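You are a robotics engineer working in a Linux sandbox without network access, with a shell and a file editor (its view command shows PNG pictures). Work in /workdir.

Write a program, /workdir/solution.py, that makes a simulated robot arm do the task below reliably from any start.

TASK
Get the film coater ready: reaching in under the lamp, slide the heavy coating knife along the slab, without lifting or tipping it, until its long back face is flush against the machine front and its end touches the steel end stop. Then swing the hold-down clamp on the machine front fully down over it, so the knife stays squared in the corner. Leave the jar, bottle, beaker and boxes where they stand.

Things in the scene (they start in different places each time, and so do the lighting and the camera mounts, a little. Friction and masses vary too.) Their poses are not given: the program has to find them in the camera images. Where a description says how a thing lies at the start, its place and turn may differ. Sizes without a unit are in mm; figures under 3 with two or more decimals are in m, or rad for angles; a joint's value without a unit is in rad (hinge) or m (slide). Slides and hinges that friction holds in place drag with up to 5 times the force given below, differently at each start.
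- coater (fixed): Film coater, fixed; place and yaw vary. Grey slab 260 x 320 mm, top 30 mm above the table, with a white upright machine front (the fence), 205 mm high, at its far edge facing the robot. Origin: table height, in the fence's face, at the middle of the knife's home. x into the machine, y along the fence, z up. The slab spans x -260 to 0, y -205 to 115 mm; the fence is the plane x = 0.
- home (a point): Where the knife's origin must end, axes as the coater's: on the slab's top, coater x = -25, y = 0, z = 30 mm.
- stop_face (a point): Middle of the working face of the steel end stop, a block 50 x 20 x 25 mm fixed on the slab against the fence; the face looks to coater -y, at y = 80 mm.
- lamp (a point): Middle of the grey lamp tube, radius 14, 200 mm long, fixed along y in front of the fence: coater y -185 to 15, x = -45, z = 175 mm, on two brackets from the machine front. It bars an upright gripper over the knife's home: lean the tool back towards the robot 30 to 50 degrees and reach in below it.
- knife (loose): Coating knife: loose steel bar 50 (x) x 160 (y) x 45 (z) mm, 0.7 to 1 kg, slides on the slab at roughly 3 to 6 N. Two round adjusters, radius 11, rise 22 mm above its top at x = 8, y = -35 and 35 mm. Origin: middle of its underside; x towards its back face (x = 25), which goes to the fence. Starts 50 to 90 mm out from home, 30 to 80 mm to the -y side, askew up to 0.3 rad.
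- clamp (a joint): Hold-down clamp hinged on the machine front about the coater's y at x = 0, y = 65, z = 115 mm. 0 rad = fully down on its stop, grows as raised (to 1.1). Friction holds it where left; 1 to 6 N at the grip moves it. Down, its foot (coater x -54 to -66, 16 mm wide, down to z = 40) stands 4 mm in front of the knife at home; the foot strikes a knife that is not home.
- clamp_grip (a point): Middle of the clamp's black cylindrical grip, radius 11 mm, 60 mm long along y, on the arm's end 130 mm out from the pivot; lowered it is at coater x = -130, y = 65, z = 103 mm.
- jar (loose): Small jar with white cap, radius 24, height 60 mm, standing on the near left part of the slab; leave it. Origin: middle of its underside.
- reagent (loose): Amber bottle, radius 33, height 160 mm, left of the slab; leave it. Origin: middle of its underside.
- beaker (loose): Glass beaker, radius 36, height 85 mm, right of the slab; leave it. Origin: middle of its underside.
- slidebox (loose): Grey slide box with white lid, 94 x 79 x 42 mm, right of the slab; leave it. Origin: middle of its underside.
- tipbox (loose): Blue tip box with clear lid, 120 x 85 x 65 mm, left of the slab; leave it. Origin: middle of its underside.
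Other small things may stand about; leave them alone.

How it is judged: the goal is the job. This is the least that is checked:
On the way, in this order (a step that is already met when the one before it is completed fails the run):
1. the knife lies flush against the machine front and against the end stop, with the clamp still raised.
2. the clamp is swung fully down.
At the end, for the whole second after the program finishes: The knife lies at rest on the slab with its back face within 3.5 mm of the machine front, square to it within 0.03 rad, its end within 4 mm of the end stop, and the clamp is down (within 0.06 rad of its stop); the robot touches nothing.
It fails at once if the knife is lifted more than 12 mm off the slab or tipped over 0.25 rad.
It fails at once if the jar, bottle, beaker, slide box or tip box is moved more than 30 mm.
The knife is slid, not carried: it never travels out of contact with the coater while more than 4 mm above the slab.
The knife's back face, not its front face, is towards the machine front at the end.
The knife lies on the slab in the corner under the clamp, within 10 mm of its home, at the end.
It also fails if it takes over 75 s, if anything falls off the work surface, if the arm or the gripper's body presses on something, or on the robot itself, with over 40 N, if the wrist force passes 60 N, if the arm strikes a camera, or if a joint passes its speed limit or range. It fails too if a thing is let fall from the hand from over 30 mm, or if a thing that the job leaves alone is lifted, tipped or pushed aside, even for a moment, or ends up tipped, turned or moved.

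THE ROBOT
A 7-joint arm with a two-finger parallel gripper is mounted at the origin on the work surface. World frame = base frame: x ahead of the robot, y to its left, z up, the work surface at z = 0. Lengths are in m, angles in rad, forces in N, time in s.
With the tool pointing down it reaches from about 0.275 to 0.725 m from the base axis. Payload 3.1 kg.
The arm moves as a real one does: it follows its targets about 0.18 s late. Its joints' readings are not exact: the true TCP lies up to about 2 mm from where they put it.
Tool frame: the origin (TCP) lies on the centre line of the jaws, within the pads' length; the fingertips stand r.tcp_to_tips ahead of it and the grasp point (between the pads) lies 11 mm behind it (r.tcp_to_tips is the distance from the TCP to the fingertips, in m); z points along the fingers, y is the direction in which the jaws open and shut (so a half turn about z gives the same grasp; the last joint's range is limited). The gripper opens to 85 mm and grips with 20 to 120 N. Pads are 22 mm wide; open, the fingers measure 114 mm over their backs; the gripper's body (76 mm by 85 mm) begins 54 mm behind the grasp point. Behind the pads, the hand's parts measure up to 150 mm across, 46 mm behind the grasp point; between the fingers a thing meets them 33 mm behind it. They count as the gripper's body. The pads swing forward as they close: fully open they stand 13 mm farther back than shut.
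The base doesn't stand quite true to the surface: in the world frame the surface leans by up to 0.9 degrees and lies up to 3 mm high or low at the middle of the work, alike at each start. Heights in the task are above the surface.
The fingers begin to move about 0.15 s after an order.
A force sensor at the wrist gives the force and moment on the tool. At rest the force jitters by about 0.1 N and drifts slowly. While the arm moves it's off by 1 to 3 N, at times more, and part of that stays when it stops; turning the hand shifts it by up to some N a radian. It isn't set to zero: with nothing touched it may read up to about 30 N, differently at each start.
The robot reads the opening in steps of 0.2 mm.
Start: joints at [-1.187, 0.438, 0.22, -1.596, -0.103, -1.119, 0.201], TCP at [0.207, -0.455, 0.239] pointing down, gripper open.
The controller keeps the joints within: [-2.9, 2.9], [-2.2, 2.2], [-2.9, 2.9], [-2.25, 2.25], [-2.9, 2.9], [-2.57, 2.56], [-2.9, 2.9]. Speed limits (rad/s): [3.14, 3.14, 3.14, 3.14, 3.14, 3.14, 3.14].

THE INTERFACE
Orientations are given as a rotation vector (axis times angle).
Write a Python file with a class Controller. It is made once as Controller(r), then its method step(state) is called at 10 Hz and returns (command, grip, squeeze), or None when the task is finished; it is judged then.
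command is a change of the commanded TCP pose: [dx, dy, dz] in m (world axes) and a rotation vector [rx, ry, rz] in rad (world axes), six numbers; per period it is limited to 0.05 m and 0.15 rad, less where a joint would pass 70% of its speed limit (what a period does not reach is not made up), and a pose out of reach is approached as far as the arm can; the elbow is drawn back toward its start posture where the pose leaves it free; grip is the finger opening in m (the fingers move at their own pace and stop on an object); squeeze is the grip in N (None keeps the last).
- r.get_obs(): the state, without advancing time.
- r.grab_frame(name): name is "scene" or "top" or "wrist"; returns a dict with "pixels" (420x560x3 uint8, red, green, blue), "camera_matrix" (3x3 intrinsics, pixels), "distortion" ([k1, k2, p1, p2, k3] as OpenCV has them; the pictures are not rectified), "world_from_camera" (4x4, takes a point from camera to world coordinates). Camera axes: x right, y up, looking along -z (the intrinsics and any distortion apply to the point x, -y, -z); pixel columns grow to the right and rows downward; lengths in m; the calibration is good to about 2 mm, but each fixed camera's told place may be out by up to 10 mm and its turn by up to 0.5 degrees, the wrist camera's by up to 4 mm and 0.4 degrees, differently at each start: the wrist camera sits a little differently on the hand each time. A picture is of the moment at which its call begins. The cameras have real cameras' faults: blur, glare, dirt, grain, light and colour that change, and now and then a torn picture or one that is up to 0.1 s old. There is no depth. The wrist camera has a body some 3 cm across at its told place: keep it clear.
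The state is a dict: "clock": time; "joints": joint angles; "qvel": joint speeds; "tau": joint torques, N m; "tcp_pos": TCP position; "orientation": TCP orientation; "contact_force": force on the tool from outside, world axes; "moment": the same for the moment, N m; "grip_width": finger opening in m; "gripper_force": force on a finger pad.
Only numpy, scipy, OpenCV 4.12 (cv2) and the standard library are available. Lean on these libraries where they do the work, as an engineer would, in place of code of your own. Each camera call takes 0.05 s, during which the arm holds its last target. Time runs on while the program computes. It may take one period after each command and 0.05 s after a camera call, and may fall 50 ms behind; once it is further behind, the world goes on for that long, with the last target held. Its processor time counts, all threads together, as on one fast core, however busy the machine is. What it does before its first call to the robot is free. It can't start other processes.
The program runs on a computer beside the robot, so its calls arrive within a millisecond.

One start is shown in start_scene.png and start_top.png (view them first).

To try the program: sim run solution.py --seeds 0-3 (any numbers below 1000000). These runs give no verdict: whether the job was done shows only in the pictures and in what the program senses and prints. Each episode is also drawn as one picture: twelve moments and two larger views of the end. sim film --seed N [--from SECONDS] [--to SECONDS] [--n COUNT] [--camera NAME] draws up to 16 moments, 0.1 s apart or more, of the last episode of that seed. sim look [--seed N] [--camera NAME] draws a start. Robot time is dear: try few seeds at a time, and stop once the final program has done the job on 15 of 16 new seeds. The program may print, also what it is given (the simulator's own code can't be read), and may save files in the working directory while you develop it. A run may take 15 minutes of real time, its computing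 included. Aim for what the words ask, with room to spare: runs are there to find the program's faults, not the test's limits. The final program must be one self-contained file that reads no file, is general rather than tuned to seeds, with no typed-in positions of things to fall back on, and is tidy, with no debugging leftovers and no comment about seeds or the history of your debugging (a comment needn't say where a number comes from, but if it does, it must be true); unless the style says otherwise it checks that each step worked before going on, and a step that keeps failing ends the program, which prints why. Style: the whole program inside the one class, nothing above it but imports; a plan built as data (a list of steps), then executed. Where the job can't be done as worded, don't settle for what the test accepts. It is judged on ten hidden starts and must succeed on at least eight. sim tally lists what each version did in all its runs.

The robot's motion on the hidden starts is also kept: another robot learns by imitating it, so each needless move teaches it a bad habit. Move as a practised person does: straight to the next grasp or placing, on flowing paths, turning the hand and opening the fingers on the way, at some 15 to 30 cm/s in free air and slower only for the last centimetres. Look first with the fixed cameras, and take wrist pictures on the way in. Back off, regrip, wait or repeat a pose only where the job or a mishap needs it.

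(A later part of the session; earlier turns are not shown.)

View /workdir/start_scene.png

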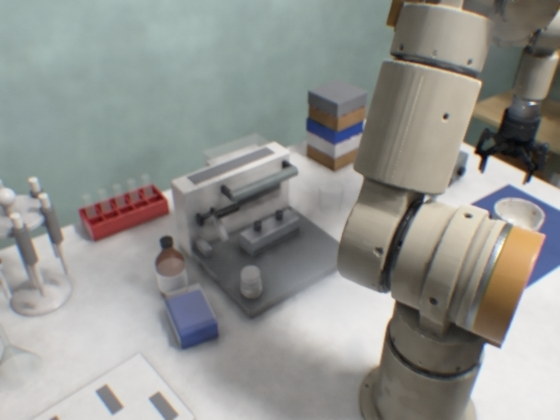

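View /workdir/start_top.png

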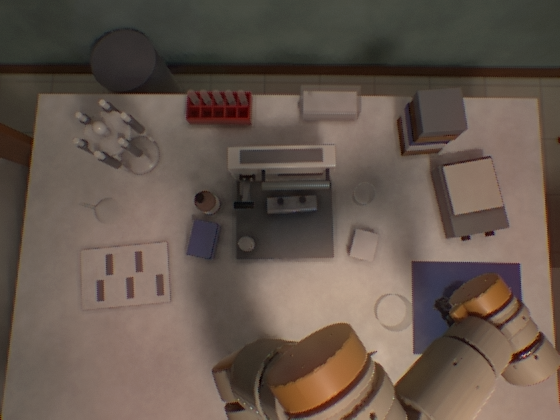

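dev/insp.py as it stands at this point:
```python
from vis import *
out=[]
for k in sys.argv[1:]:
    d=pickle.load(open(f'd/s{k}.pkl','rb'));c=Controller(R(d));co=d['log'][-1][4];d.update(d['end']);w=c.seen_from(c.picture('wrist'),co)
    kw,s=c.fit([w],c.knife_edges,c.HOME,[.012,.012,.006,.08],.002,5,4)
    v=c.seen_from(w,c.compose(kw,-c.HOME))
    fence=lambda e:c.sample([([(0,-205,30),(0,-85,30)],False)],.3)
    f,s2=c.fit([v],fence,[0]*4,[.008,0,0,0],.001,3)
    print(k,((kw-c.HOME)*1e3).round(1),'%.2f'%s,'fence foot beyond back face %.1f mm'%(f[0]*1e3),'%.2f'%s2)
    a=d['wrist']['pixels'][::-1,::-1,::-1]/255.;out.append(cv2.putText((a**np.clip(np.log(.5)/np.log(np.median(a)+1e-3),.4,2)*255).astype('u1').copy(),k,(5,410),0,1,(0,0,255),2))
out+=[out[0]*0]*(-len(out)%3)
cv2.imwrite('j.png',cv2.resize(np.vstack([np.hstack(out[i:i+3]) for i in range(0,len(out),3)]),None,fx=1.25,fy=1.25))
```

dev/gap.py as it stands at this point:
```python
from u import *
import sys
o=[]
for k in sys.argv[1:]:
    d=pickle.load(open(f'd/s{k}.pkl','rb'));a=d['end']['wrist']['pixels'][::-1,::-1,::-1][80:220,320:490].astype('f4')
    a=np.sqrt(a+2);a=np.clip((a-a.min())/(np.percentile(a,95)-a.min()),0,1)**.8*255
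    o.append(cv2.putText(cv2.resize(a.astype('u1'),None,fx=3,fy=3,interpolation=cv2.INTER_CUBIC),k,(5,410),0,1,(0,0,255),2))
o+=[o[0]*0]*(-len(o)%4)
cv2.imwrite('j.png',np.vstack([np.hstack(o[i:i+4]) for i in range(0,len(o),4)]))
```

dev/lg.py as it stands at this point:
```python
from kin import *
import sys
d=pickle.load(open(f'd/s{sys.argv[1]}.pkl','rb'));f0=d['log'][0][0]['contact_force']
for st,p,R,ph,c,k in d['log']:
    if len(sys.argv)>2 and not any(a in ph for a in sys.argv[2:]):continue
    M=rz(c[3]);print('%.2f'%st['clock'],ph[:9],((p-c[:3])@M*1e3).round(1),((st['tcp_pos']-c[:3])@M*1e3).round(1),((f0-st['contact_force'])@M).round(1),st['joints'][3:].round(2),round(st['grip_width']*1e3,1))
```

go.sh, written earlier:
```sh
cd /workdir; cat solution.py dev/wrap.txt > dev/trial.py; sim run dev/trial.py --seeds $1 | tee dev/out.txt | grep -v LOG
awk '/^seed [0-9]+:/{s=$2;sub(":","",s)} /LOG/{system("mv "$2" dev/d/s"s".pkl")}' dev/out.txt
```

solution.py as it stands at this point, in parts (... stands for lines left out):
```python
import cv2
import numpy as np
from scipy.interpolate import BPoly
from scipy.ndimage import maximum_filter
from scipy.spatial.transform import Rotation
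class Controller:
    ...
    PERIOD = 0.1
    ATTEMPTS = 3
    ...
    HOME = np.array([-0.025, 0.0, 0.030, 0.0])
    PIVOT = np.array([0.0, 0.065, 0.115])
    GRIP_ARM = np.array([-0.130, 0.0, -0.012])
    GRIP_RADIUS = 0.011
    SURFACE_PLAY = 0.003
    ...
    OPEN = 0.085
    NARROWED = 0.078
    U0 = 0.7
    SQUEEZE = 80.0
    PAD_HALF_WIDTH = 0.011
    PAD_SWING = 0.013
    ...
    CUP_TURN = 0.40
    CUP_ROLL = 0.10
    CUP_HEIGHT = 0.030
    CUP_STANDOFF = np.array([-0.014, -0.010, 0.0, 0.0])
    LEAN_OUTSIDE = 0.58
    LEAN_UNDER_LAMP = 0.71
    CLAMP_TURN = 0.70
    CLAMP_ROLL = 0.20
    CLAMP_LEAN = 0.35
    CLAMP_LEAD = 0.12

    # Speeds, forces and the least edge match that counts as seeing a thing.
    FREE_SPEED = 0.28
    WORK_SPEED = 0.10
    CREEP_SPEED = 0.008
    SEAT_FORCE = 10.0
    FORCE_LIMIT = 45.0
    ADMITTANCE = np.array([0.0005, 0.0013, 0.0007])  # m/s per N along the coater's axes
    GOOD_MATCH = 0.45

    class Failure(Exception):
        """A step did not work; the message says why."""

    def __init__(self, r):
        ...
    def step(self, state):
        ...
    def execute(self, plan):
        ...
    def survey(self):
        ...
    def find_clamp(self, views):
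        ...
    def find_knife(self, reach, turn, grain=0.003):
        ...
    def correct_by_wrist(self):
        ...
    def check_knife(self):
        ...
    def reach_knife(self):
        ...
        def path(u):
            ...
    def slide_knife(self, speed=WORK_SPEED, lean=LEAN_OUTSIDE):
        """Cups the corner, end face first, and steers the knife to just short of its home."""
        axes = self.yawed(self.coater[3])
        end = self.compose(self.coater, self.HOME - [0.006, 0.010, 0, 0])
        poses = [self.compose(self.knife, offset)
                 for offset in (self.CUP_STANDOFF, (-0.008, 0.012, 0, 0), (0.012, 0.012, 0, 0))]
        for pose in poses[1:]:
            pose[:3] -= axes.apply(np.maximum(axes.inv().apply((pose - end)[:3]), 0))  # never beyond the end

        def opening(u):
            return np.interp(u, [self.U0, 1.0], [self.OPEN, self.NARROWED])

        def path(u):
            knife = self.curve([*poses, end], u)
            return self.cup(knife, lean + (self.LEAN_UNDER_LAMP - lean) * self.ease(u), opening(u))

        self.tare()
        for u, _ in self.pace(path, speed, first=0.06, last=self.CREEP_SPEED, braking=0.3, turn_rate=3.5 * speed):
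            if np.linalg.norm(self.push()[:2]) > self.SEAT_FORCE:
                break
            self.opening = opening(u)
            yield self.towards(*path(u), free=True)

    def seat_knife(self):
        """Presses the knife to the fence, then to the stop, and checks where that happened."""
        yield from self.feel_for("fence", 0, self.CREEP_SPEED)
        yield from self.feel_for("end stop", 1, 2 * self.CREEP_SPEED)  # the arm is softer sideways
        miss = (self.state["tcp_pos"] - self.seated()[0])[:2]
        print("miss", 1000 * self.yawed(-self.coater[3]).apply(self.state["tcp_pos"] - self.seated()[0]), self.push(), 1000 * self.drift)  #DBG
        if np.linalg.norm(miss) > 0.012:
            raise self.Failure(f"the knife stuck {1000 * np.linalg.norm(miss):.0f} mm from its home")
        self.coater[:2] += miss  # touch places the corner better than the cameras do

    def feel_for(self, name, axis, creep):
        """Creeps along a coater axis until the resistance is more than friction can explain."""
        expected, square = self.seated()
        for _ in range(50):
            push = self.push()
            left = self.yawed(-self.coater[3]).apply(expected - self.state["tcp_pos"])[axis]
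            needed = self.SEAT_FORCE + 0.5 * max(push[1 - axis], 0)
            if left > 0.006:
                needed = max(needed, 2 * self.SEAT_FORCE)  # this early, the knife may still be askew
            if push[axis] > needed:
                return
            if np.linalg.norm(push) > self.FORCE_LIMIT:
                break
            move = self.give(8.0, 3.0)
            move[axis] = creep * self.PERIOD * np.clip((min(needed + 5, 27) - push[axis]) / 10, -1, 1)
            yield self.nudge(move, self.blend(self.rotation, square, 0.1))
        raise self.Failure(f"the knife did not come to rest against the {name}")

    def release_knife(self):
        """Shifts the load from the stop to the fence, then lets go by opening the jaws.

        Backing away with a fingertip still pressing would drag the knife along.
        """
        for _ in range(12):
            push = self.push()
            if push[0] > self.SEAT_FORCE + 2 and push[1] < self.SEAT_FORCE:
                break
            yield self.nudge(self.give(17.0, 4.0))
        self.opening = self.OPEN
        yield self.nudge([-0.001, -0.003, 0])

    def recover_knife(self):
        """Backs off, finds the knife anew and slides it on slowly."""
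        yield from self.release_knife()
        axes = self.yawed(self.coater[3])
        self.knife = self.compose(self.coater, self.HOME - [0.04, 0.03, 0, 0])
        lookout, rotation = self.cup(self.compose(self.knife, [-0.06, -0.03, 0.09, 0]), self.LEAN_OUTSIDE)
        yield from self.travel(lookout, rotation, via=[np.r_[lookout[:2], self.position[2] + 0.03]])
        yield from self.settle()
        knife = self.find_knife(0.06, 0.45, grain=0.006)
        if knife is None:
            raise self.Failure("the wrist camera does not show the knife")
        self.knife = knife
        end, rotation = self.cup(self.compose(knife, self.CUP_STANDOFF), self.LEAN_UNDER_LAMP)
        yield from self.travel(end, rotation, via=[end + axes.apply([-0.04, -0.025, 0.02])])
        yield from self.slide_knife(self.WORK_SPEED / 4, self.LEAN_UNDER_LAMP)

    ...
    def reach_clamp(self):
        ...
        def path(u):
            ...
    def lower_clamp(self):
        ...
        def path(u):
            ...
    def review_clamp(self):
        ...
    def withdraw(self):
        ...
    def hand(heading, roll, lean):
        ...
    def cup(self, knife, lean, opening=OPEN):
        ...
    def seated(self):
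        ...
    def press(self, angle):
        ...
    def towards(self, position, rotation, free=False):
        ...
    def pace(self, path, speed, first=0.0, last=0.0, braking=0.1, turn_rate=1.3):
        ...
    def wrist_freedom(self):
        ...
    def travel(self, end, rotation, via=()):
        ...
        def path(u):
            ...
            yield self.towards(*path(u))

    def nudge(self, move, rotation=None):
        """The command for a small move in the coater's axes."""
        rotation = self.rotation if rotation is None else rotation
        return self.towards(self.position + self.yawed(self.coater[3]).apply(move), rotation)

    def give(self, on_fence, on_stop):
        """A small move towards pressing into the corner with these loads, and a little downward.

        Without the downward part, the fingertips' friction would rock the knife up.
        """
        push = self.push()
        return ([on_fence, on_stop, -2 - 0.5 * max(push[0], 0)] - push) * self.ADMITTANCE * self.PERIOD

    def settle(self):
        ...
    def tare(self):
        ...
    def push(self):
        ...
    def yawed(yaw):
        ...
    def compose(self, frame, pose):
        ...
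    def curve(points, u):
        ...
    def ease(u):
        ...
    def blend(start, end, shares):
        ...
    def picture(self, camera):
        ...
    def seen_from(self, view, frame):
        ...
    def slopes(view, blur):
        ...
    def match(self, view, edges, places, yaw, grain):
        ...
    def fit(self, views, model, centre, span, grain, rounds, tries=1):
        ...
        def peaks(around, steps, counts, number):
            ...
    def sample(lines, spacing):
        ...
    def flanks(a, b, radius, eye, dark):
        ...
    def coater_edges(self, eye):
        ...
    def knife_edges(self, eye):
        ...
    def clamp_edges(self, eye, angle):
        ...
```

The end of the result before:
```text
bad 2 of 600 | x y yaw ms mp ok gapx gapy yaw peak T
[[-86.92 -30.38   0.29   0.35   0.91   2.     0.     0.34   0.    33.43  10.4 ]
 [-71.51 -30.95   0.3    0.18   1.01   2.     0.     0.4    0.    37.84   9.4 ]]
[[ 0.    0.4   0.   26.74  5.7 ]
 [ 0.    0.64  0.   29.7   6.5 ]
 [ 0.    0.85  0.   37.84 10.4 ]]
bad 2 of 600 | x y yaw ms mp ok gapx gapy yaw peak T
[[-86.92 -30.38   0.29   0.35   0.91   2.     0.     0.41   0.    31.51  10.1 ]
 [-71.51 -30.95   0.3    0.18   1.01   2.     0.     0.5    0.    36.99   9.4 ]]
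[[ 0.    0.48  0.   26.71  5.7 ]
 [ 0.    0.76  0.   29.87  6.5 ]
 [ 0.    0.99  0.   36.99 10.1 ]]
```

```bash
cd /workdir && python - <<'E'
s=open('solution.py').read()
a=s.index('    def release_knife');b=s.index('    def recover_knife')
s=s[:a]+'''    def bear(self, on_fence, on_stop):
        """Moves until the hand presses on the fence and the stop with about these loads."""
        for _ in range(20):
            if np.all(abs(self.push()[:2] - [on_fence, on_stop]) < 6):
                return
            yield self.nudge(self.give(on_fence, on_stop))
        raise self.Failure("the load on the knife did not settle")

    def release_knife(self):
        """Opens the jaws clear of both faces. A fingertip left pressing would drag the knife along."""
        self.opening = self.OPEN
        yield self.nudge([-0.001, -0.003, 0])

'''+s[b:]
s=s.replace('''softer sideways
''','''softer sideways
        yield from self.bear(17.0, 4.0)
''')
s=s.replace('''slowly."""
        yield from self.release_knife()''','''slowly."""
        yield from self.bear(3.0, 3.0)
        yield from self.release_knife()''')
s=s.replace('    U0 = 0.7\n','').replace('self.U0','0.7')
open('solution.py','w').write(s)
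E
cd dev; export OMP_NUM_THREADS=1; python push2d.py; sh go.sh 11-14; python insp.py 11 12 13 14; python gap.py 11 12 13 14
```

View /workdir/dev/j.png

```text
bad 2 of 600 | x y yaw ms mp ok gapx gapy yaw peak T
[[-86.92 -30.38   0.29   0.35   0.91   2.     0.     0.47   0.    33.43  10.8 ]
 [-71.51 -30.95   0.3    0.18   1.01   2.     0.     0.34   0.    37.84  10.6 ]]
[[ 0.    0.36  0.   26.74  5.7 ]
 [ 0.    0.54  0.   29.68  6.6 ]
 [ 0.    0.74  0.   37.84 10.8 ]]
seed 11: ran (17.54 s, 0.14 s of it while the program computed)
  peaks (forces smoothed over 0.04 s; joint_speed as a share of its limit): {'wrist_N': 36.15, 'joint_speed': 0.58}
  printed:
    coater top [ 0.628  -0.04    0.     -0.1362] 1.0475494
    coater scene [ 0.6292 -0.035   0.     -0.1227] 0.8492078
    clamp 0.9500000000000001 0.78524196
    knife [-0.108  -0.033   0.03   -0.2386] 0.8187392 [ 0.5173 -0.0563  0.03   -0.3681]
    sight [ 0.5313 -0.0509  0.0292 -0.3412] 0.73690397
    sight [ 0.5329 -0.0476  0.0259 -0.3412] 0.6674669
    sight [ 0.53   -0.0522  0.0311 -0.3546] 0.7671119
    sight [ 0.5302 -0.0524  0.0311 -0.3412] 0.67724586
    miss [-2.486  -5.2052 -2.7441] [13.6774  5.9595 -7.4954] [ 1.0952 -0.18    2.4046]
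    check [ 0. -2.  0.  0.] 0.419756
    stop -0.002354288416366715 -0.043533539373634765 4.742875345088116 [ -2.6557   1.4185 -12.614 ]
    The knife is in its corner and the clamp is down.
seed 12: ran (19.18 s, 0.18 s of it while the program computed)
  peaks (forces smoothed over 0.04 s; joint_speed as a share of its limit): {'wrist_N': 33.95, 'joint_speed': 0.61}
  printed:
    coater top [ 0.687  0.113  0.    -0.096] 0.8185491
    coater scene [ 0.6976  0.1005  0.     -0.0921] 0.97934836
    clamp 0.8 0.8028661
    knife [-0.1    -0.069   0.03   -0.2267] 0.7310049 [ 0.5863  0.0474  0.03   -0.3207]
    sight [ 0.5796  0.0493  0.0311 -0.3252] 0.62694323
    sight [ 0.5799  0.0496  0.0311 -0.3252] 0.6035459
    sight [ 0.5802  0.0494  0.0311 -0.3297] 0.67835927
    sight [ 0.5809  0.0498  0.0311 -0.3163] 0.7401682
    miss [ 4.0597 -0.6323 -3.3867] [11.7878  5.5599 -7.4505] [ 0.61   -0.1731  1.9909]
    check [-2. -1.  0.  0.] 0.51597506
    stop -0.0018437565128126276 -0.025150154530226076 2.8168250640447967 [ -3.6242   1.6216 -11.7427]
    The knife is in its corner and the clamp is down.
seed 13: ran (18.58 s, 0.18 s of it while the program computed)
  peaks (forces smoothed over 0.04 s; joint_speed as a share of its limit): {'wrist_N': 27.15, 'joint_speed': 0.43}
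  printed:
    coater top [ 0.717   0.016   0.     -0.0743] 0.78138334
    coater scene [ 0.707  -0.0009  0.     -0.0704] 0.9188597
    clamp 0.9750000000000001 0.9050689
    knife [-0.112  -0.033   0.03   -0.2863] 0.764671 [ 0.5979 -0.0173  0.03   -0.3587]
    sight [ 0.5926 -0.0099  0.0266 -0.3542] 0.92637753
    sight [ 0.5896 -0.0133  0.0307 -0.3542] 0.926273
    sight [ 0.5905 -0.0133  0.0307 -0.3498] 0.842718
    sight [ 0.5901 -0.0133  0.0311 -0.3498] 0.8035138
    miss [ 0.2782 -3.6303 -1.0138] [11.5587  7.4675 -6.514 ] [ 0.4418 -0.4994  1.586 ]
    check [ 0. -5.  0.  0.] 0.349255
    stop -0.0029047040680357378 -0.05578912926924056 6.318752803248938 [  2.0595   7.0366 -19.0989]
    The knife is in its corner and the clamp is down.
seed 14: ran (17.91 s, 0.26 s of it while the program computed)
  peaks (forces smoothed over 0.04 s; joint_speed as a share of its limit): {'wrist_N': 52.47, 'joint_speed': 0.38}
  printed:
    coater top [0.654  0.041  0.     0.1145] 0.8523681
    coater scene [0.6546 0.0435 0.     0.1165] 0.89623094
    clamp 0.7000000000000001 0.4396854
    knife [-0.089  -0.054   0.03    0.1312] 0.72721153 [ 0.5721 -0.0216  0.03    0.2468]
    sight [ 0.5821 -0.0224  0.0255  0.2378] 0.79701513
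    sight [ 0.5739 -0.0263  0.03    0.2557] 0.86435753
    sight [ 0.5815 -0.0193  0.0236  0.2647] 0.6537751
    sight [ 0.5735 -0.0275  0.0315  0.2512] 0.7269114
    Attempt 1 to slide the knife home failed: the knife did not come to rest against the end stop.
    sight [0.6334 0.0335 0.0292 0.1245] 0.82855415
    Attempt 2 to slide the knife home failed: the knife did not come to rest against the end stop.
    sight [0.6332 0.0327 0.03   0.1334] 0.8362321
    Attempt 3 to slide the knife home failed: the knife did not come to rest against the end stop.
    Stopped: could not slide the knife home.
seed 11 drawn, picture: /workdir/pics/film_37_11.png
seed 12 drawn, picture: /workdir/pics/film_37_12.png
seed 13 drawn, picture: /workdir/pics/film_37_13.png
seed 14 drawn, picture: /workdir/pics/film_37_14.png
4 run
11 [ 1.2  6.1 -0.3  0. ] 0.45 fence foot beyond back face -2.0 mm 0.59
12 [  0.9  -4.4  -0.1 -16.4] 0.30 fence foot beyond back face -0.2 mm 0.83
13 [-7.4 -0.3  5.2 19.4] 0.43 fence foot beyond back face -3.5 mm 0.84
14 [-0.6 -4.9  3.1 20.9] 0.48 fence foot beyond back face -7.5 mm 0.48
```

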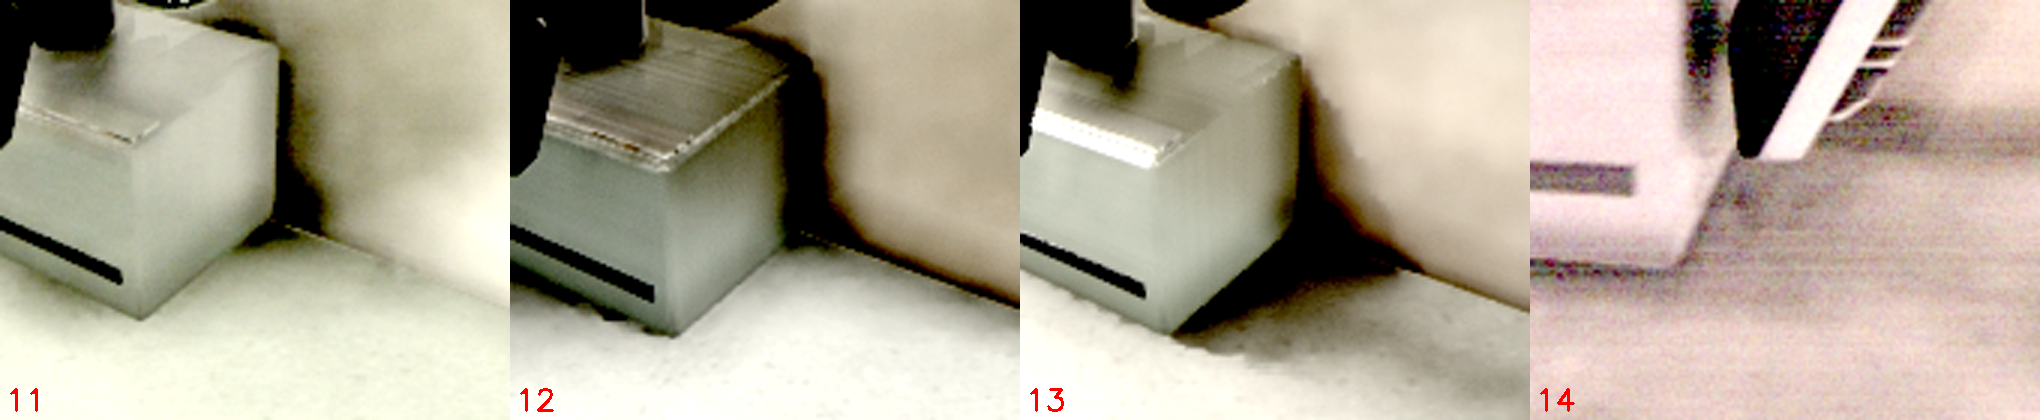

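```bash
cd /workdir/dev; export OMP_NUM_THREADS=1; python lg.py 14 slide seat | head -75; echo; python lg.py 11 seat rel;  python lg.py 13 seat rel
```

```text
3.42 slide_kni [-111.1 -100.6   49.8] [-121.1 -113.9   54.2] [-0.2 -0.4  0.1] [-1.79  0.68 -0.48  1.57] 85.1
3.52 slide_kni [-105.8  -92.5   49.7] [-117.8 -109.1   50.3] [ 0.1 -0.   0.6] [-1.79  0.68 -0.47  1.58] 85.1
3.62 slide_kni [-98.5 -86.1  49.5] [-112.3 -105.2   49.6] [0.  0.5 0.2] [-1.79  0.68 -0.45  1.58] 85.1
3.73 slide_kni [-90.4 -80.7  49.4] [-106.9  -97.    49.7] [-0.2  2.6  0.5] [-1.8   0.7  -0.43  1.57] 85.1
3.83 slide_kni [-82.2 -75.6  49.3] [-101.6  -86.3   49.3] [ 1.   1.2 -1.1] [-1.82  0.72 -0.41  1.54] 85.1
3.92 slide_kni [-73.6 -71.   49.5] [-95.5 -81.7  48.8] [ 1.8  0.4 -2.4] [-1.83  0.75 -0.39  1.52] 85.1
4.03 slide_kni [-65.7 -66.8  49.9] [-88.1 -77.4  48.6] [ 1.8  0.7 -3.1] [-1.84  0.78 -0.36  1.5 ] 85.1
4.12 slide_kni [-59.9 -63.6  50.1] [-80.2 -74.1  48.7] [ 1.9  0.4 -2.3] [-1.84  0.8  -0.34  1.48] 83.9
4.22 slide_kni [-55.7 -61.1  50.3] [-72.3 -71.3  49. ] [ 0.2  0.3 -0.8] [-1.84  0.82 -0.32  1.47] 81.9
4.33 slide_kni [-52.8 -59.3  50.4] [-66.4 -67.7  49.1] [ 0.1  0.1 -0.8] [-1.84  0.83 -0.3   1.47] 80.7
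4.42 slide_kni [-50.7 -58.   50.5] [-62.7 -66.6  49. ] [ 1.5 -0.3 -2.9] [-1.84  0.84 -0.29  1.48] 79.7
4.53 slide_kni [-49.1 -57.   50.6] [-59.1 -64.8  49.1] [ 1.5  1.1 -3.8] [-1.84  0.84 -0.28  1.48] 79.2
4.62 slide_kni [-48.1 -56.4  50.6] [-55.4 -62.   49.4] [ 1.3  0.9 -0.5] [-1.83  0.84 -0.27  1.49] 78.7
4.72 slide_kni [-47.1 -55.7  50.6] [-52.3 -59.2  49.7] [3.2 1.  1.4] [-1.83  0.84 -0.27  1.5 ] 78.5
4.83 seat_knif [-46.3 -55.5  50.2] [-50.5 -57.4  49.8] [5.3 1.1 1.2] [-1.83  0.84 -0.26  1.51] 78.2
4.92 seat_knif [-45.5 -55.2  49.8] [-48.6 -56.   50.2] [4.3 1.1 1.4] [-1.83  0.84 -0.26  1.51] 78.0
5.03 seat_knif [-44.7 -55.   49.5] [-47.2 -55.1  50.4] [5.6 1.1 0.5] [-1.83  0.84 -0.26  1.52] 78.0
5.12 seat_knif [-44.  -54.8  49.3] [-46.3 -54.8  50.1] [ 7.6  1.3 -3. ] [-1.83  0.83 -0.25  1.52] 78.0
5.22 seat_knif [-43.4 -54.6  49.1] [-45.5 -54.5  49.9] [ 7.5  1.5 -3.7] [-1.83  0.83 -0.25  1.53] 78.0
5.33 seat_knif [-42.8 -54.4  49. ] [-44.7 -54.2  49.6] [ 7.8  1.4 -3.8] [-1.82  0.83 -0.25  1.53] 78.0
5.42 seat_knif [-42.2 -54.3  48.8] [-44.1 -54.   49.4] [ 8.2  1.7 -4.1] [-1.82  0.82 -0.25  1.54] 78.0
5.53 seat_knif [-41.6 -54.1  48.7] [-43.5 -53.8  49.2] [ 9.3  1.6 -5.2] [-1.82  0.82 -0.25  1.54] 78.0
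5.62 seat_knif [-41.8 -52.5  48.7] [-43.1 -53.7  49.1] [11.3  2.4 -7.2] [-1.82  0.81 -0.25  1.55] 78.0
5.72 seat_knif [-42.2 -50.9  48.8] [-42.9 -53.7  48.9] [ 15.6   3.5 -11.3] [-1.82  0.81 -0.25  1.55] 78.0
5.83 seat_knif [-43.  -49.3  48.8] [-42.6 -53.6  48.9] [ 23.5   6.1 -14.1] [-1.82  0.81 -0.24  1.55] 78.0
5.92 seat_knif [-44.2 -47.7  49. ] [-42.5 -53.5  48.8] [ 32.1   9.8 -21.3] [-1.83  0.81 -0.24  1.56] 78.0
9.85 seat_knif [-46.3 -55.6  50.5] [-44.7 -52.1  49.9] [0.3 1.7 0.3] [-1.85  0.76 -0.22  1.59] 79.2
9.95 seat_knif [-45.5 -55.5  50.4] [-44.3 -52.8  50.2] [0.3 1.2 0.3] [-1.85  0.76 -0.22  1.59] 78.0
10.05 seat_knif [-44.7 -55.1  50.3] [-44.5 -53.2  50.2] [-0.  -0.2  0.2] [-1.85  0.76 -0.22  1.59] 78.0
10.15 seat_knif [-43.9 -54.8  50.2] [-45.  -53.5  50. ] [ 0.2 -0.1  0.1] [-1.86  0.76 -0.22  1.59] 78.0
10.25 seat_knif [-43.1 -54.4  50.1] [-44.7 -54.   50. ] [ 0.2 -0.2 -0.1] [-1.85  0.75 -0.21  1.6 ] 78.0
10.35 seat_knif [-42.3 -54.1  49.9] [-44.7 -54.4  49.8] [0.1 0.  0.2] [-1.85  0.75 -0.21  1.6 ] 78.0
10.45 seat_knif [-41.5 -53.8  49.8] [-44.6 -54.8  49.7] [ 0.3 -0.2  0.1] [-1.85  0.75 -0.21  1.61] 78.0
10.55 seat_knif [-40.7 -53.4  49.7] [-44.6 -55.2  49.6] [ 0.3 -0.2 -0.2] [-1.85  0.74 -0.21  1.61] 78.0
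10.65 seat_knif [-39.9 -53.1  49.5] [-43.8 -55.3  49.7] [ 2.  -0.2  0.7] [-1.85  0.74 -0.21  1.62] 78.0
10.75 seat_knif [-39.3 -53.2  49.3] [-42.9 -55.1  49.5] [ 8.9  3.4 -2.2] [-1.85  0.73 -0.21  1.62] 78.0
10.85 seat_knif [-39.6 -51.6  49.3] [-42.6 -55.   49.2] [15.1  6.7 -9.3] [-1.85  0.73 -0.21  1.62] 78.0
10.95 seat_knif [-40.2 -50.   49.5] [-42.4 -54.9  49. ] [ 18.7   7.6 -13.9] [-1.85  0.73 -0.21  1.63] 78.0
11.05 seat_knif [-41.  -48.4  49.8] [-42.2 -54.9  49. ] [ 25.2   9.4 -17.6] [-1.85  0.73 -0.21  1.63] 78.0
11.15 seat_knif [-42.3 -46.8  50. ] [-41.9 -54.8  49. ] [ 33.5  13.2 -22.3] [-1.85  0.72 -0.21  1.63] 78.0
15.06 seat_knif [-46.3 -55.6  50.6] [-44.8 -52.   49.7] [ 0.7  1.4 -0.9] [-1.87  0.72 -0.2   1.62] 79.2
15.16 seat_knif [-45.5 -55.3  50.4] [-45.1 -53.2  49.6] [ 0.2 -0.  -0.1] [-1.87  0.72 -0.2   1.62] 78.0
15.26 seat_knif [-44.7 -55.   50.3] [-45.6 -54.3  49.5] [ 0.3 -0.1  0. ] [-1.87  0.72 -0.2   1.63] 78.0
15.36 seat_knif [-43.9 -54.7  50.2] [-45.6 -54.4  49.4] [ 0.1 -0.1  0. ] [-1.87  0.72 -0.2   1.63] 78.0
15.46 seat_knif [-43.1 -54.4  50. ] [-45.5 -54.5  49.4] [ 0.1 -0.2 -0.1] [-1.87  0.71 -0.2   1.63] 78.0
15.56 seat_knif [-42.3 -54.1  49.9] [-45.5 -55.   49.2] [0.1 0.  0. ] [-1.87  0.71 -0.2   1.64] 78.0
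15.66 seat_knif [-41.5 -53.8  49.8] [-45.5 -55.4  49.1] [ 0.1 -0.2 -0. ] [-1.87  0.71 -0.2   1.64] 78.0
15.76 seat_knif [-40.7 -53.4  49.6] [-45.2 -56.   49.1] [ 0.6 -0.4  0.2] [-1.87  0.71 -0.2   1.65] 78.0
15.86 seat_knif [-39.9 -53.3  49.3] [-43.3 -55.9  49.8] [2.5 1.4 1.4] [-1.87  0.7  -0.2   1.65] 78.0
15.96 seat_knif [-39.2 -53.7  48.9] [-42.8 -55.7  49.6] [ 9.4  5.4 -0.9] [-1.86  0.7  -0.2   1.65] 78.0
16.06 seat_knif [-39.6 -52.1  48.7] [-42.5 -55.6  49.2] [15.6  8.2 -7.4] [-1.86  0.69 -0.2   1.66] 78.0
16.16 seat_knif [-40.3 -50.5  48.8] [-42.3 -55.6  49. ] [ 20.3   9.4 -13.5] [-1.86  0.69 -0.2   1.66] 78.0
16.26 seat_knif [-41.1 -48.9  49.1] [-42.3 -55.7  48.8] [ 22.9   8.8 -17. ] [-1.86  0.69 -0.19  1.66] 78.0
16.36 seat_knif [-42.2 -47.3  49.3] [-42.  -55.6  48.9] [ 31.2  12.  -20.8] [-1.86  0.69 -0.19  1.66] 78.0

5.44 seat_knif [-46.3 -55.2  50.5] [-50.4 -56.1  49.8] [ 3.  -1.4 -1.5] [-1.78  1.58 -0.51  0.99] 78.2
5.54 seat_knif [-45.5 -54.6  50.4] [-49.1 -56.9  49.3] [ 2.4 -1.1 -1.5] [-1.78  1.56 -0.51  1.  ] 78.0
5.64 seat_knif [-44.7 -54.2  50.3] [-48.1 -57.4  48.6] [ 3.  -0.6 -2.2] [-1.78  1.55 -0.5   1.01] 78.0
5.74 seat_knif [-43.9 -53.9  50.3] [-47.6 -57.3  47.6] [ 3.   0.6 -2.5] [-1.78  1.55 -0.49  1.01] 78.0
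5.84 seat_knif [-43.1 -53.5  50.1] [-46.8 -57.   47.4] [ 3.7 -0.1 -1.3] [-1.78  1.54 -0.49  1.02] 78.0
5.94 seat_knif [-42.3 -53.1  49.7] [-45.7 -56.9  47.9] [ 4.6 -0.5  2. ] [-1.78  1.54 -0.48  1.02] 78.0
6.04 seat_knif [-41.5 -52.7  49.2] [-44.2 -56.8  48.6] [ 4.3 -0.2  2.5] [-1.78  1.53 -0.47  1.02] 78.0
6.14 seat_knif [-41.1 -52.4  48.7] [-43.8 -56.7  48.5] [10.5  1.  -0.2] [-1.78  1.53 -0.47  1.02] 78.0
6.24 seat_knif [-41.5 -50.8  48.5] [-43.5 -56.7  48.2] [18.   2.8 -6.9] [-1.78  1.52 -0.46  1.02] 78.0
6.34 seat_knif [-42.5 -49.2  48.4] [-43.1 -56.6  48. ] [ 26.9   4.6 -13.8] [-1.78  1.52 -0.46  1.02] 78.0
6.44 seat_knif [-43.6 -47.6  48.5] [-43.  -56.5  47.9] [ 31.2   6.9 -19.3] [-1.78  1.52 -0.45  1.02] 78.0
6.54 seat_knif [-44.5 -46.   48.8] [-43.1 -56.5  47.8] [ 26.2   8.7 -19. ] [-1.79  1.52 -0.44  1.02] 78.0
6.64 seat_knif [-45.1 -44.4  48.9] [-43.2 -56.   48. ] [ 21.    8.2 -14. ] [-1.79  1.53 -0.44  1.01] 78.0
6.74 seat_knif [-45.3 -42.8  48.7] [-43.4 -53.3  48.2] [12.9  4.5 -5.9] [-1.8   1.54 -0.43  1.  ] 78.0
6.84 seat_knif [-45.3 -41.2  48.4] [-43.6 -51.2  48.3] [ 8.7  3.  -1.7] [-1.8   1.54 -0.43  0.99] 78.0
6.94 seat_knif [-45.3 -39.6  48.2] [-43.6 -51.   48.3] [ 7.6  7.3 -2.7] [-1.8   1.55 -0.42  0.99] 78.0
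7.04 seat_knif [-45.3 -38.3  48.2] [-43.6 -50.9  48.2] [ 8.8 10.6 -5.5] [-1.81  1.56 -0.42  0.98] 78.0
7.14 seat_knif [-45.4 -37.4  48.3] [-43.6 -50.8  48.1] [10.8 14.3 -9.1] [-1.81  1.56 -0.42  0.98] 78.0
7.24 seat_knif [-45.5 -36.5  48.3] [-43.6 -50.7  48. ] [10.3 14.5 -6.6] [-1.81  1.57 -0.41  0.97] 78.0
7.34 seat_knif [-45.2 -38.4  48.5] [-43.6 -50.5  47.9] [ 11.6  18.4 -10.4] [-1.81  1.57 -0.41  0.97] 78.0
7.44 seat_knif [-44.9 -40.6  48.7] [-43.6 -50.5  47.9] [ 11.6  20.3 -11.1] [-1.81  1.57 -0.41  0.97] 78.0
7.54 seat_knif [-44.7 -42.6  48.8] [-43.6 -50.5  48. ] [11.8 19.  -9.3] [-1.81  1.57 -0.41  0.97] 78.0
7.64 seat_knif [-44.2 -44.   48.9] [-43.7 -50.6  48. ] [ 8.5 15.3 -7.7] [-1.81  1.57 -0.41  0.97] 78.0
7.74 seat_knif [-43.5 -45.   49.2] [-44.  -50.7  47.9] [ 3.5 11.4 -7.3] [-1.81  1.56 -0.41  0.98] 78.0
7.84 seat_knif [-42.8 -45.5  49.4] [-44.  -50.8  47.9] [ 3.5  7.8 -6.9] [-1.81  1.55 -0.41  0.98] 78.0
7.94 seat_knif [-42.2 -45.8  49.6] [-43.9 -50.9  47.9] [ 5.5  5.6 -6.9] [-1.81  1.55 -0.41  0.99] 78.0
8.04 seat_knif [-41.7 -45.9  49.6] [-43.8 -50.9  48. ] [ 6.8  4.6 -4.8] [-1.81  1.54 -0.41  1.  ] 78.0
8.14 seat_knif [-41.2 -46.   49.4] [-43.8 -50.9  48. ] [ 8.1  5.  -3.3] [-1.81  1.53 -0.41  1.  ] 78.0
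8.24 seat_knif [-40.9 -46.2  49.2] [-43.7 -50.9  48. ] [10.6  5.6 -4. ] [-1.81  1.53 -0.41  1.01] 78.0
8.34 release_k [-39.4 -44.   49.2] [-41.1 -45.7  47.9] [14.1  5.8 -7.5] [-1.81  1.52 -0.41  1.01] 78.0
6.48 seat_knif [-46.3 -55.2  50.6] [-50.1 -54.1  50. ] [ 1.2 -0.8 -1.5] [-1.61  1.38 -0.45  1.3 ] 78.0
6.58 seat_knif [-45.5 -54.7  50.5] [-49.2 -55.4  48.8] [ 2.2 -1.  -1.5] [-1.6   1.36 -0.45  1.31] 78.0
6.68 seat_knif [-44.7 -54.2  50.3] [-48.5 -56.2  47.6] [ 2.6 -0.6 -1.1] [-1.6   1.34 -0.44  1.32] 78.0
6.78 seat_knif [-43.9 -53.7  50. ] [-46.3 -56.9  48.5] [ 1.  -0.3  1.5] [-1.6   1.33 -0.43  1.33] 78.0
6.88 seat_knif [-43.1 -53.3  49.7] [-43.7 -57.5  50.2] [ 1.9 -0.3  1.6] [-1.6   1.32 -0.42  1.33] 78.0
6.98 seat_knif [-42.3 -52.9  49.5] [-42.3 -57.3  51. ] [0.8 0.2 0.8] [-1.61  1.31 -0.41  1.34] 78.0
7.08 seat_knif [-41.5 -52.7  49.4] [-42.2 -56.9  50.7] [ 1.   1.  -0.7] [-1.61  1.3  -0.4   1.35] 78.0
7.18 seat_knif [-40.7 -52.4  49.3] [-41.9 -56.3  50.3] [ 1.9  1.3 -1.7] [-1.61  1.29 -0.39  1.36] 78.0
7.28 seat_knif [-39.9 -52.3  49.3] [-41.5 -56.   50. ] [ 4.4  2.5 -4.2] [-1.62  1.28 -0.38  1.36] 78.0
7.38 seat_knif [-39.2 -52.5  49.4] [-41.1 -55.9  49.8] [ 8.8  4.1 -8.2] [-1.62  1.26 -0.37  1.37] 78.0
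7.48 seat_knif [-39.5 -50.9  49.7] [-40.9 -55.9  49.7] [ 13.2   5.  -11.6] [-1.62  1.25 -0.37  1.38] 78.0
7.58 seat_knif [-39.9 -49.3  49.9] [-40.7 -55.9  49.6] [ 17.1   6.  -14.3] [-1.62  1.24 -0.36  1.39] 78.0
7.68 seat_knif [-40.5 -47.7  50.2] [-40.7 -55.8  49.6] [ 18.6   7.6 -15.2] [-1.63  1.23 -0.35  1.39] 78.0
7.78 seat_knif [-40.8 -46.1  50.3] [-40.8 -54.5  49.8] [ 14.7   5.8 -11. ] [-1.63  1.22 -0.34  1.4 ] 78.0
7.88 seat_knif [-40.9 -44.5  50.2] [-40.9 -52.4  49.9] [10.8  3.9 -6. ] [-1.64  1.22 -0.33  1.4 ] 78.0
7.98 seat_knif [-40.9 -42.9  50. ] [-41.  -50.5  50. ] [ 7.6  3.1 -2.7] [-1.64  1.21 -0.32  1.4 ] 78.0
8.08 seat_knif [-40.9 -41.3  49.8] [-41.  -49.7  50. ] [ 7.5  5.2 -2.8] [-1.65  1.21 -0.31  1.41] 78.0
8.18 seat_knif [-40.9 -39.7  49.7] [-41.  -49.6  50. ] [ 8.9  8.1 -5. ] [-1.66  1.2  -0.3   1.41] 78.0
8.28 seat_knif [-41.  -38.1  49.6] [-40.9 -49.5  49.9] [ 9.9  9.9 -4.9] [-1.66  1.2  -0.29  1.41] 78.0
8.38 seat_knif [-41.2 -36.9  49.7] [-40.9 -49.3  49.7] [12.6 13.8 -9.6] [-1.67  1.19 -0.28  1.42] 78.0
8.48 seat_knif [-41.5 -35.9  49.8] [-40.9 -49.1  49.6] [ 13.5  16.1 -10.2] [-1.67  1.19 -0.27  1.42] 78.0
8.58 seat_knif [-41.4 -37.8  50. ] [-40.8 -49.1  49.6] [ 13.8  18.6 -11.3] [-1.68  1.18 -0.26  1.42] 78.0
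8.68 seat_knif [-41.1 -39.9  50.1] [-40.9 -49.   49.6] [ 12.6  19.9 -10.2] [-1.68  1.18 -0.25  1.43] 78.0
8.78 seat_knif [-40.8 -41.7  50.1] [-40.9 -49.   49.7] [10.8 18.1 -7.3] [-1.68  1.17 -0.25  1.43] 78.0
8.88 seat_knif [-40.4 -43.1  50. ] [-40.9 -49.1  49.7] [ 9.5 15.  -4.9] [-1.68  1.16 -0.25  1.44] 78.0
8.98 seat_knif [-40.  -44.1  49.8] [-40.9 -49.2  49.7] [ 9.1 11.8 -4. ] [-1.69  1.15 -0.25  1.45] 78.0
9.08 seat_knif [-39.7 -44.8  49.6] [-40.9 -49.3  49.7] [ 9.9  9.3 -4.6] [-1.69  1.13 -0.25  1.46] 78.0
9.18 release_k [-41.  -44.2  49.6] [-41.1 -45.7  49.6] [11.6  7.6 -6.5] [-1.69  1.12 -0.25  1.47] 78.0
```

```bash
cd /workdir && cp solution.py dev/v5.py && python - <<'E'
s=open('solution.py').read()
a=s.index('    def seat_knife');b=s.index('        miss = (')
s=s[:a]+'''    def seat_knife(self):
        """Presses the knife to the stop, then along it to the fence, and checks where it ended."""
        yield from self.press_against("end stop", np.array([self.LIGHT_LOAD / 2, self.STOP_LOAD]))
        yield from self.press_against("fence", np.array([self.FENCE_LOAD, self.LIGHT_LOAD]))
'''+s[b:]
a=s.index('    def feel_for');b=s.index('    def release_knife')
s=s[:a]+'''    def press_against(self, name, loads):
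        """Moves until the hand bears about these x and y loads; friction cannot hold the larger."""
        _, square = self.seated()
        signs = np.sign(loads - loads.mean())
        for _ in range(50):
            push = self.push()
            if np.all(signs * (loads - push[:2]) < 5):
                return
            if np.linalg.norm(push) > self.FORCE_LIMIT:
                break
            yield self.nudge(self.give(loads), self.blend(self.rotation, square, 0.1))
        raise self.Failure(f"the knife did not come to rest against the {name}")

'''+s[b:]
s=s.replace('''        yield from self.bear(3.0, 3.0)
''','''        for _ in range(15):
            if max(self.push()[:2]) > self.LIGHT_LOAD:
                yield self.nudge(self.give([0.0, 0.0]))
''')
s=s.replace('def give(self, on_fence, on_stop):','def give(self, loads):').replace('pressing into the corner with these loads,','pressing with these x and y loads,')
s=s.replace('([on_fence, on_stop, -2 - 0.5 *','([*loads, -2 - 0.3 *')
s=s.replace('''    SEAT_FORCE = 10.0
''','''    LIGHT_LOAD = 6.0
    SLIDING_LIMIT = 10.0
    STOP_LOAD = 18.0
    FENCE_LOAD = 23.0
''').replace('self.SEAT_FORCE','self.SLIDING_LIMIT').replace('[0.0005, 0.0013, 0.0007]','[0.00045, 0.0012, 0.0007]')
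open('solution.py','w').write(s)
E
cd dev; export OMP_NUM_THREADS=1; python push2d.py
```

```text
bad 0 of 600 | x y yaw ms mp ok gapx gapy yaw peak T
[]
[[ 0.    0.2   0.   24.98  5.5 ]
 [ 0.    0.5   0.   27.93  6.5 ]
 [ 0.    0.8   0.   37.84  7.9 ]]
```

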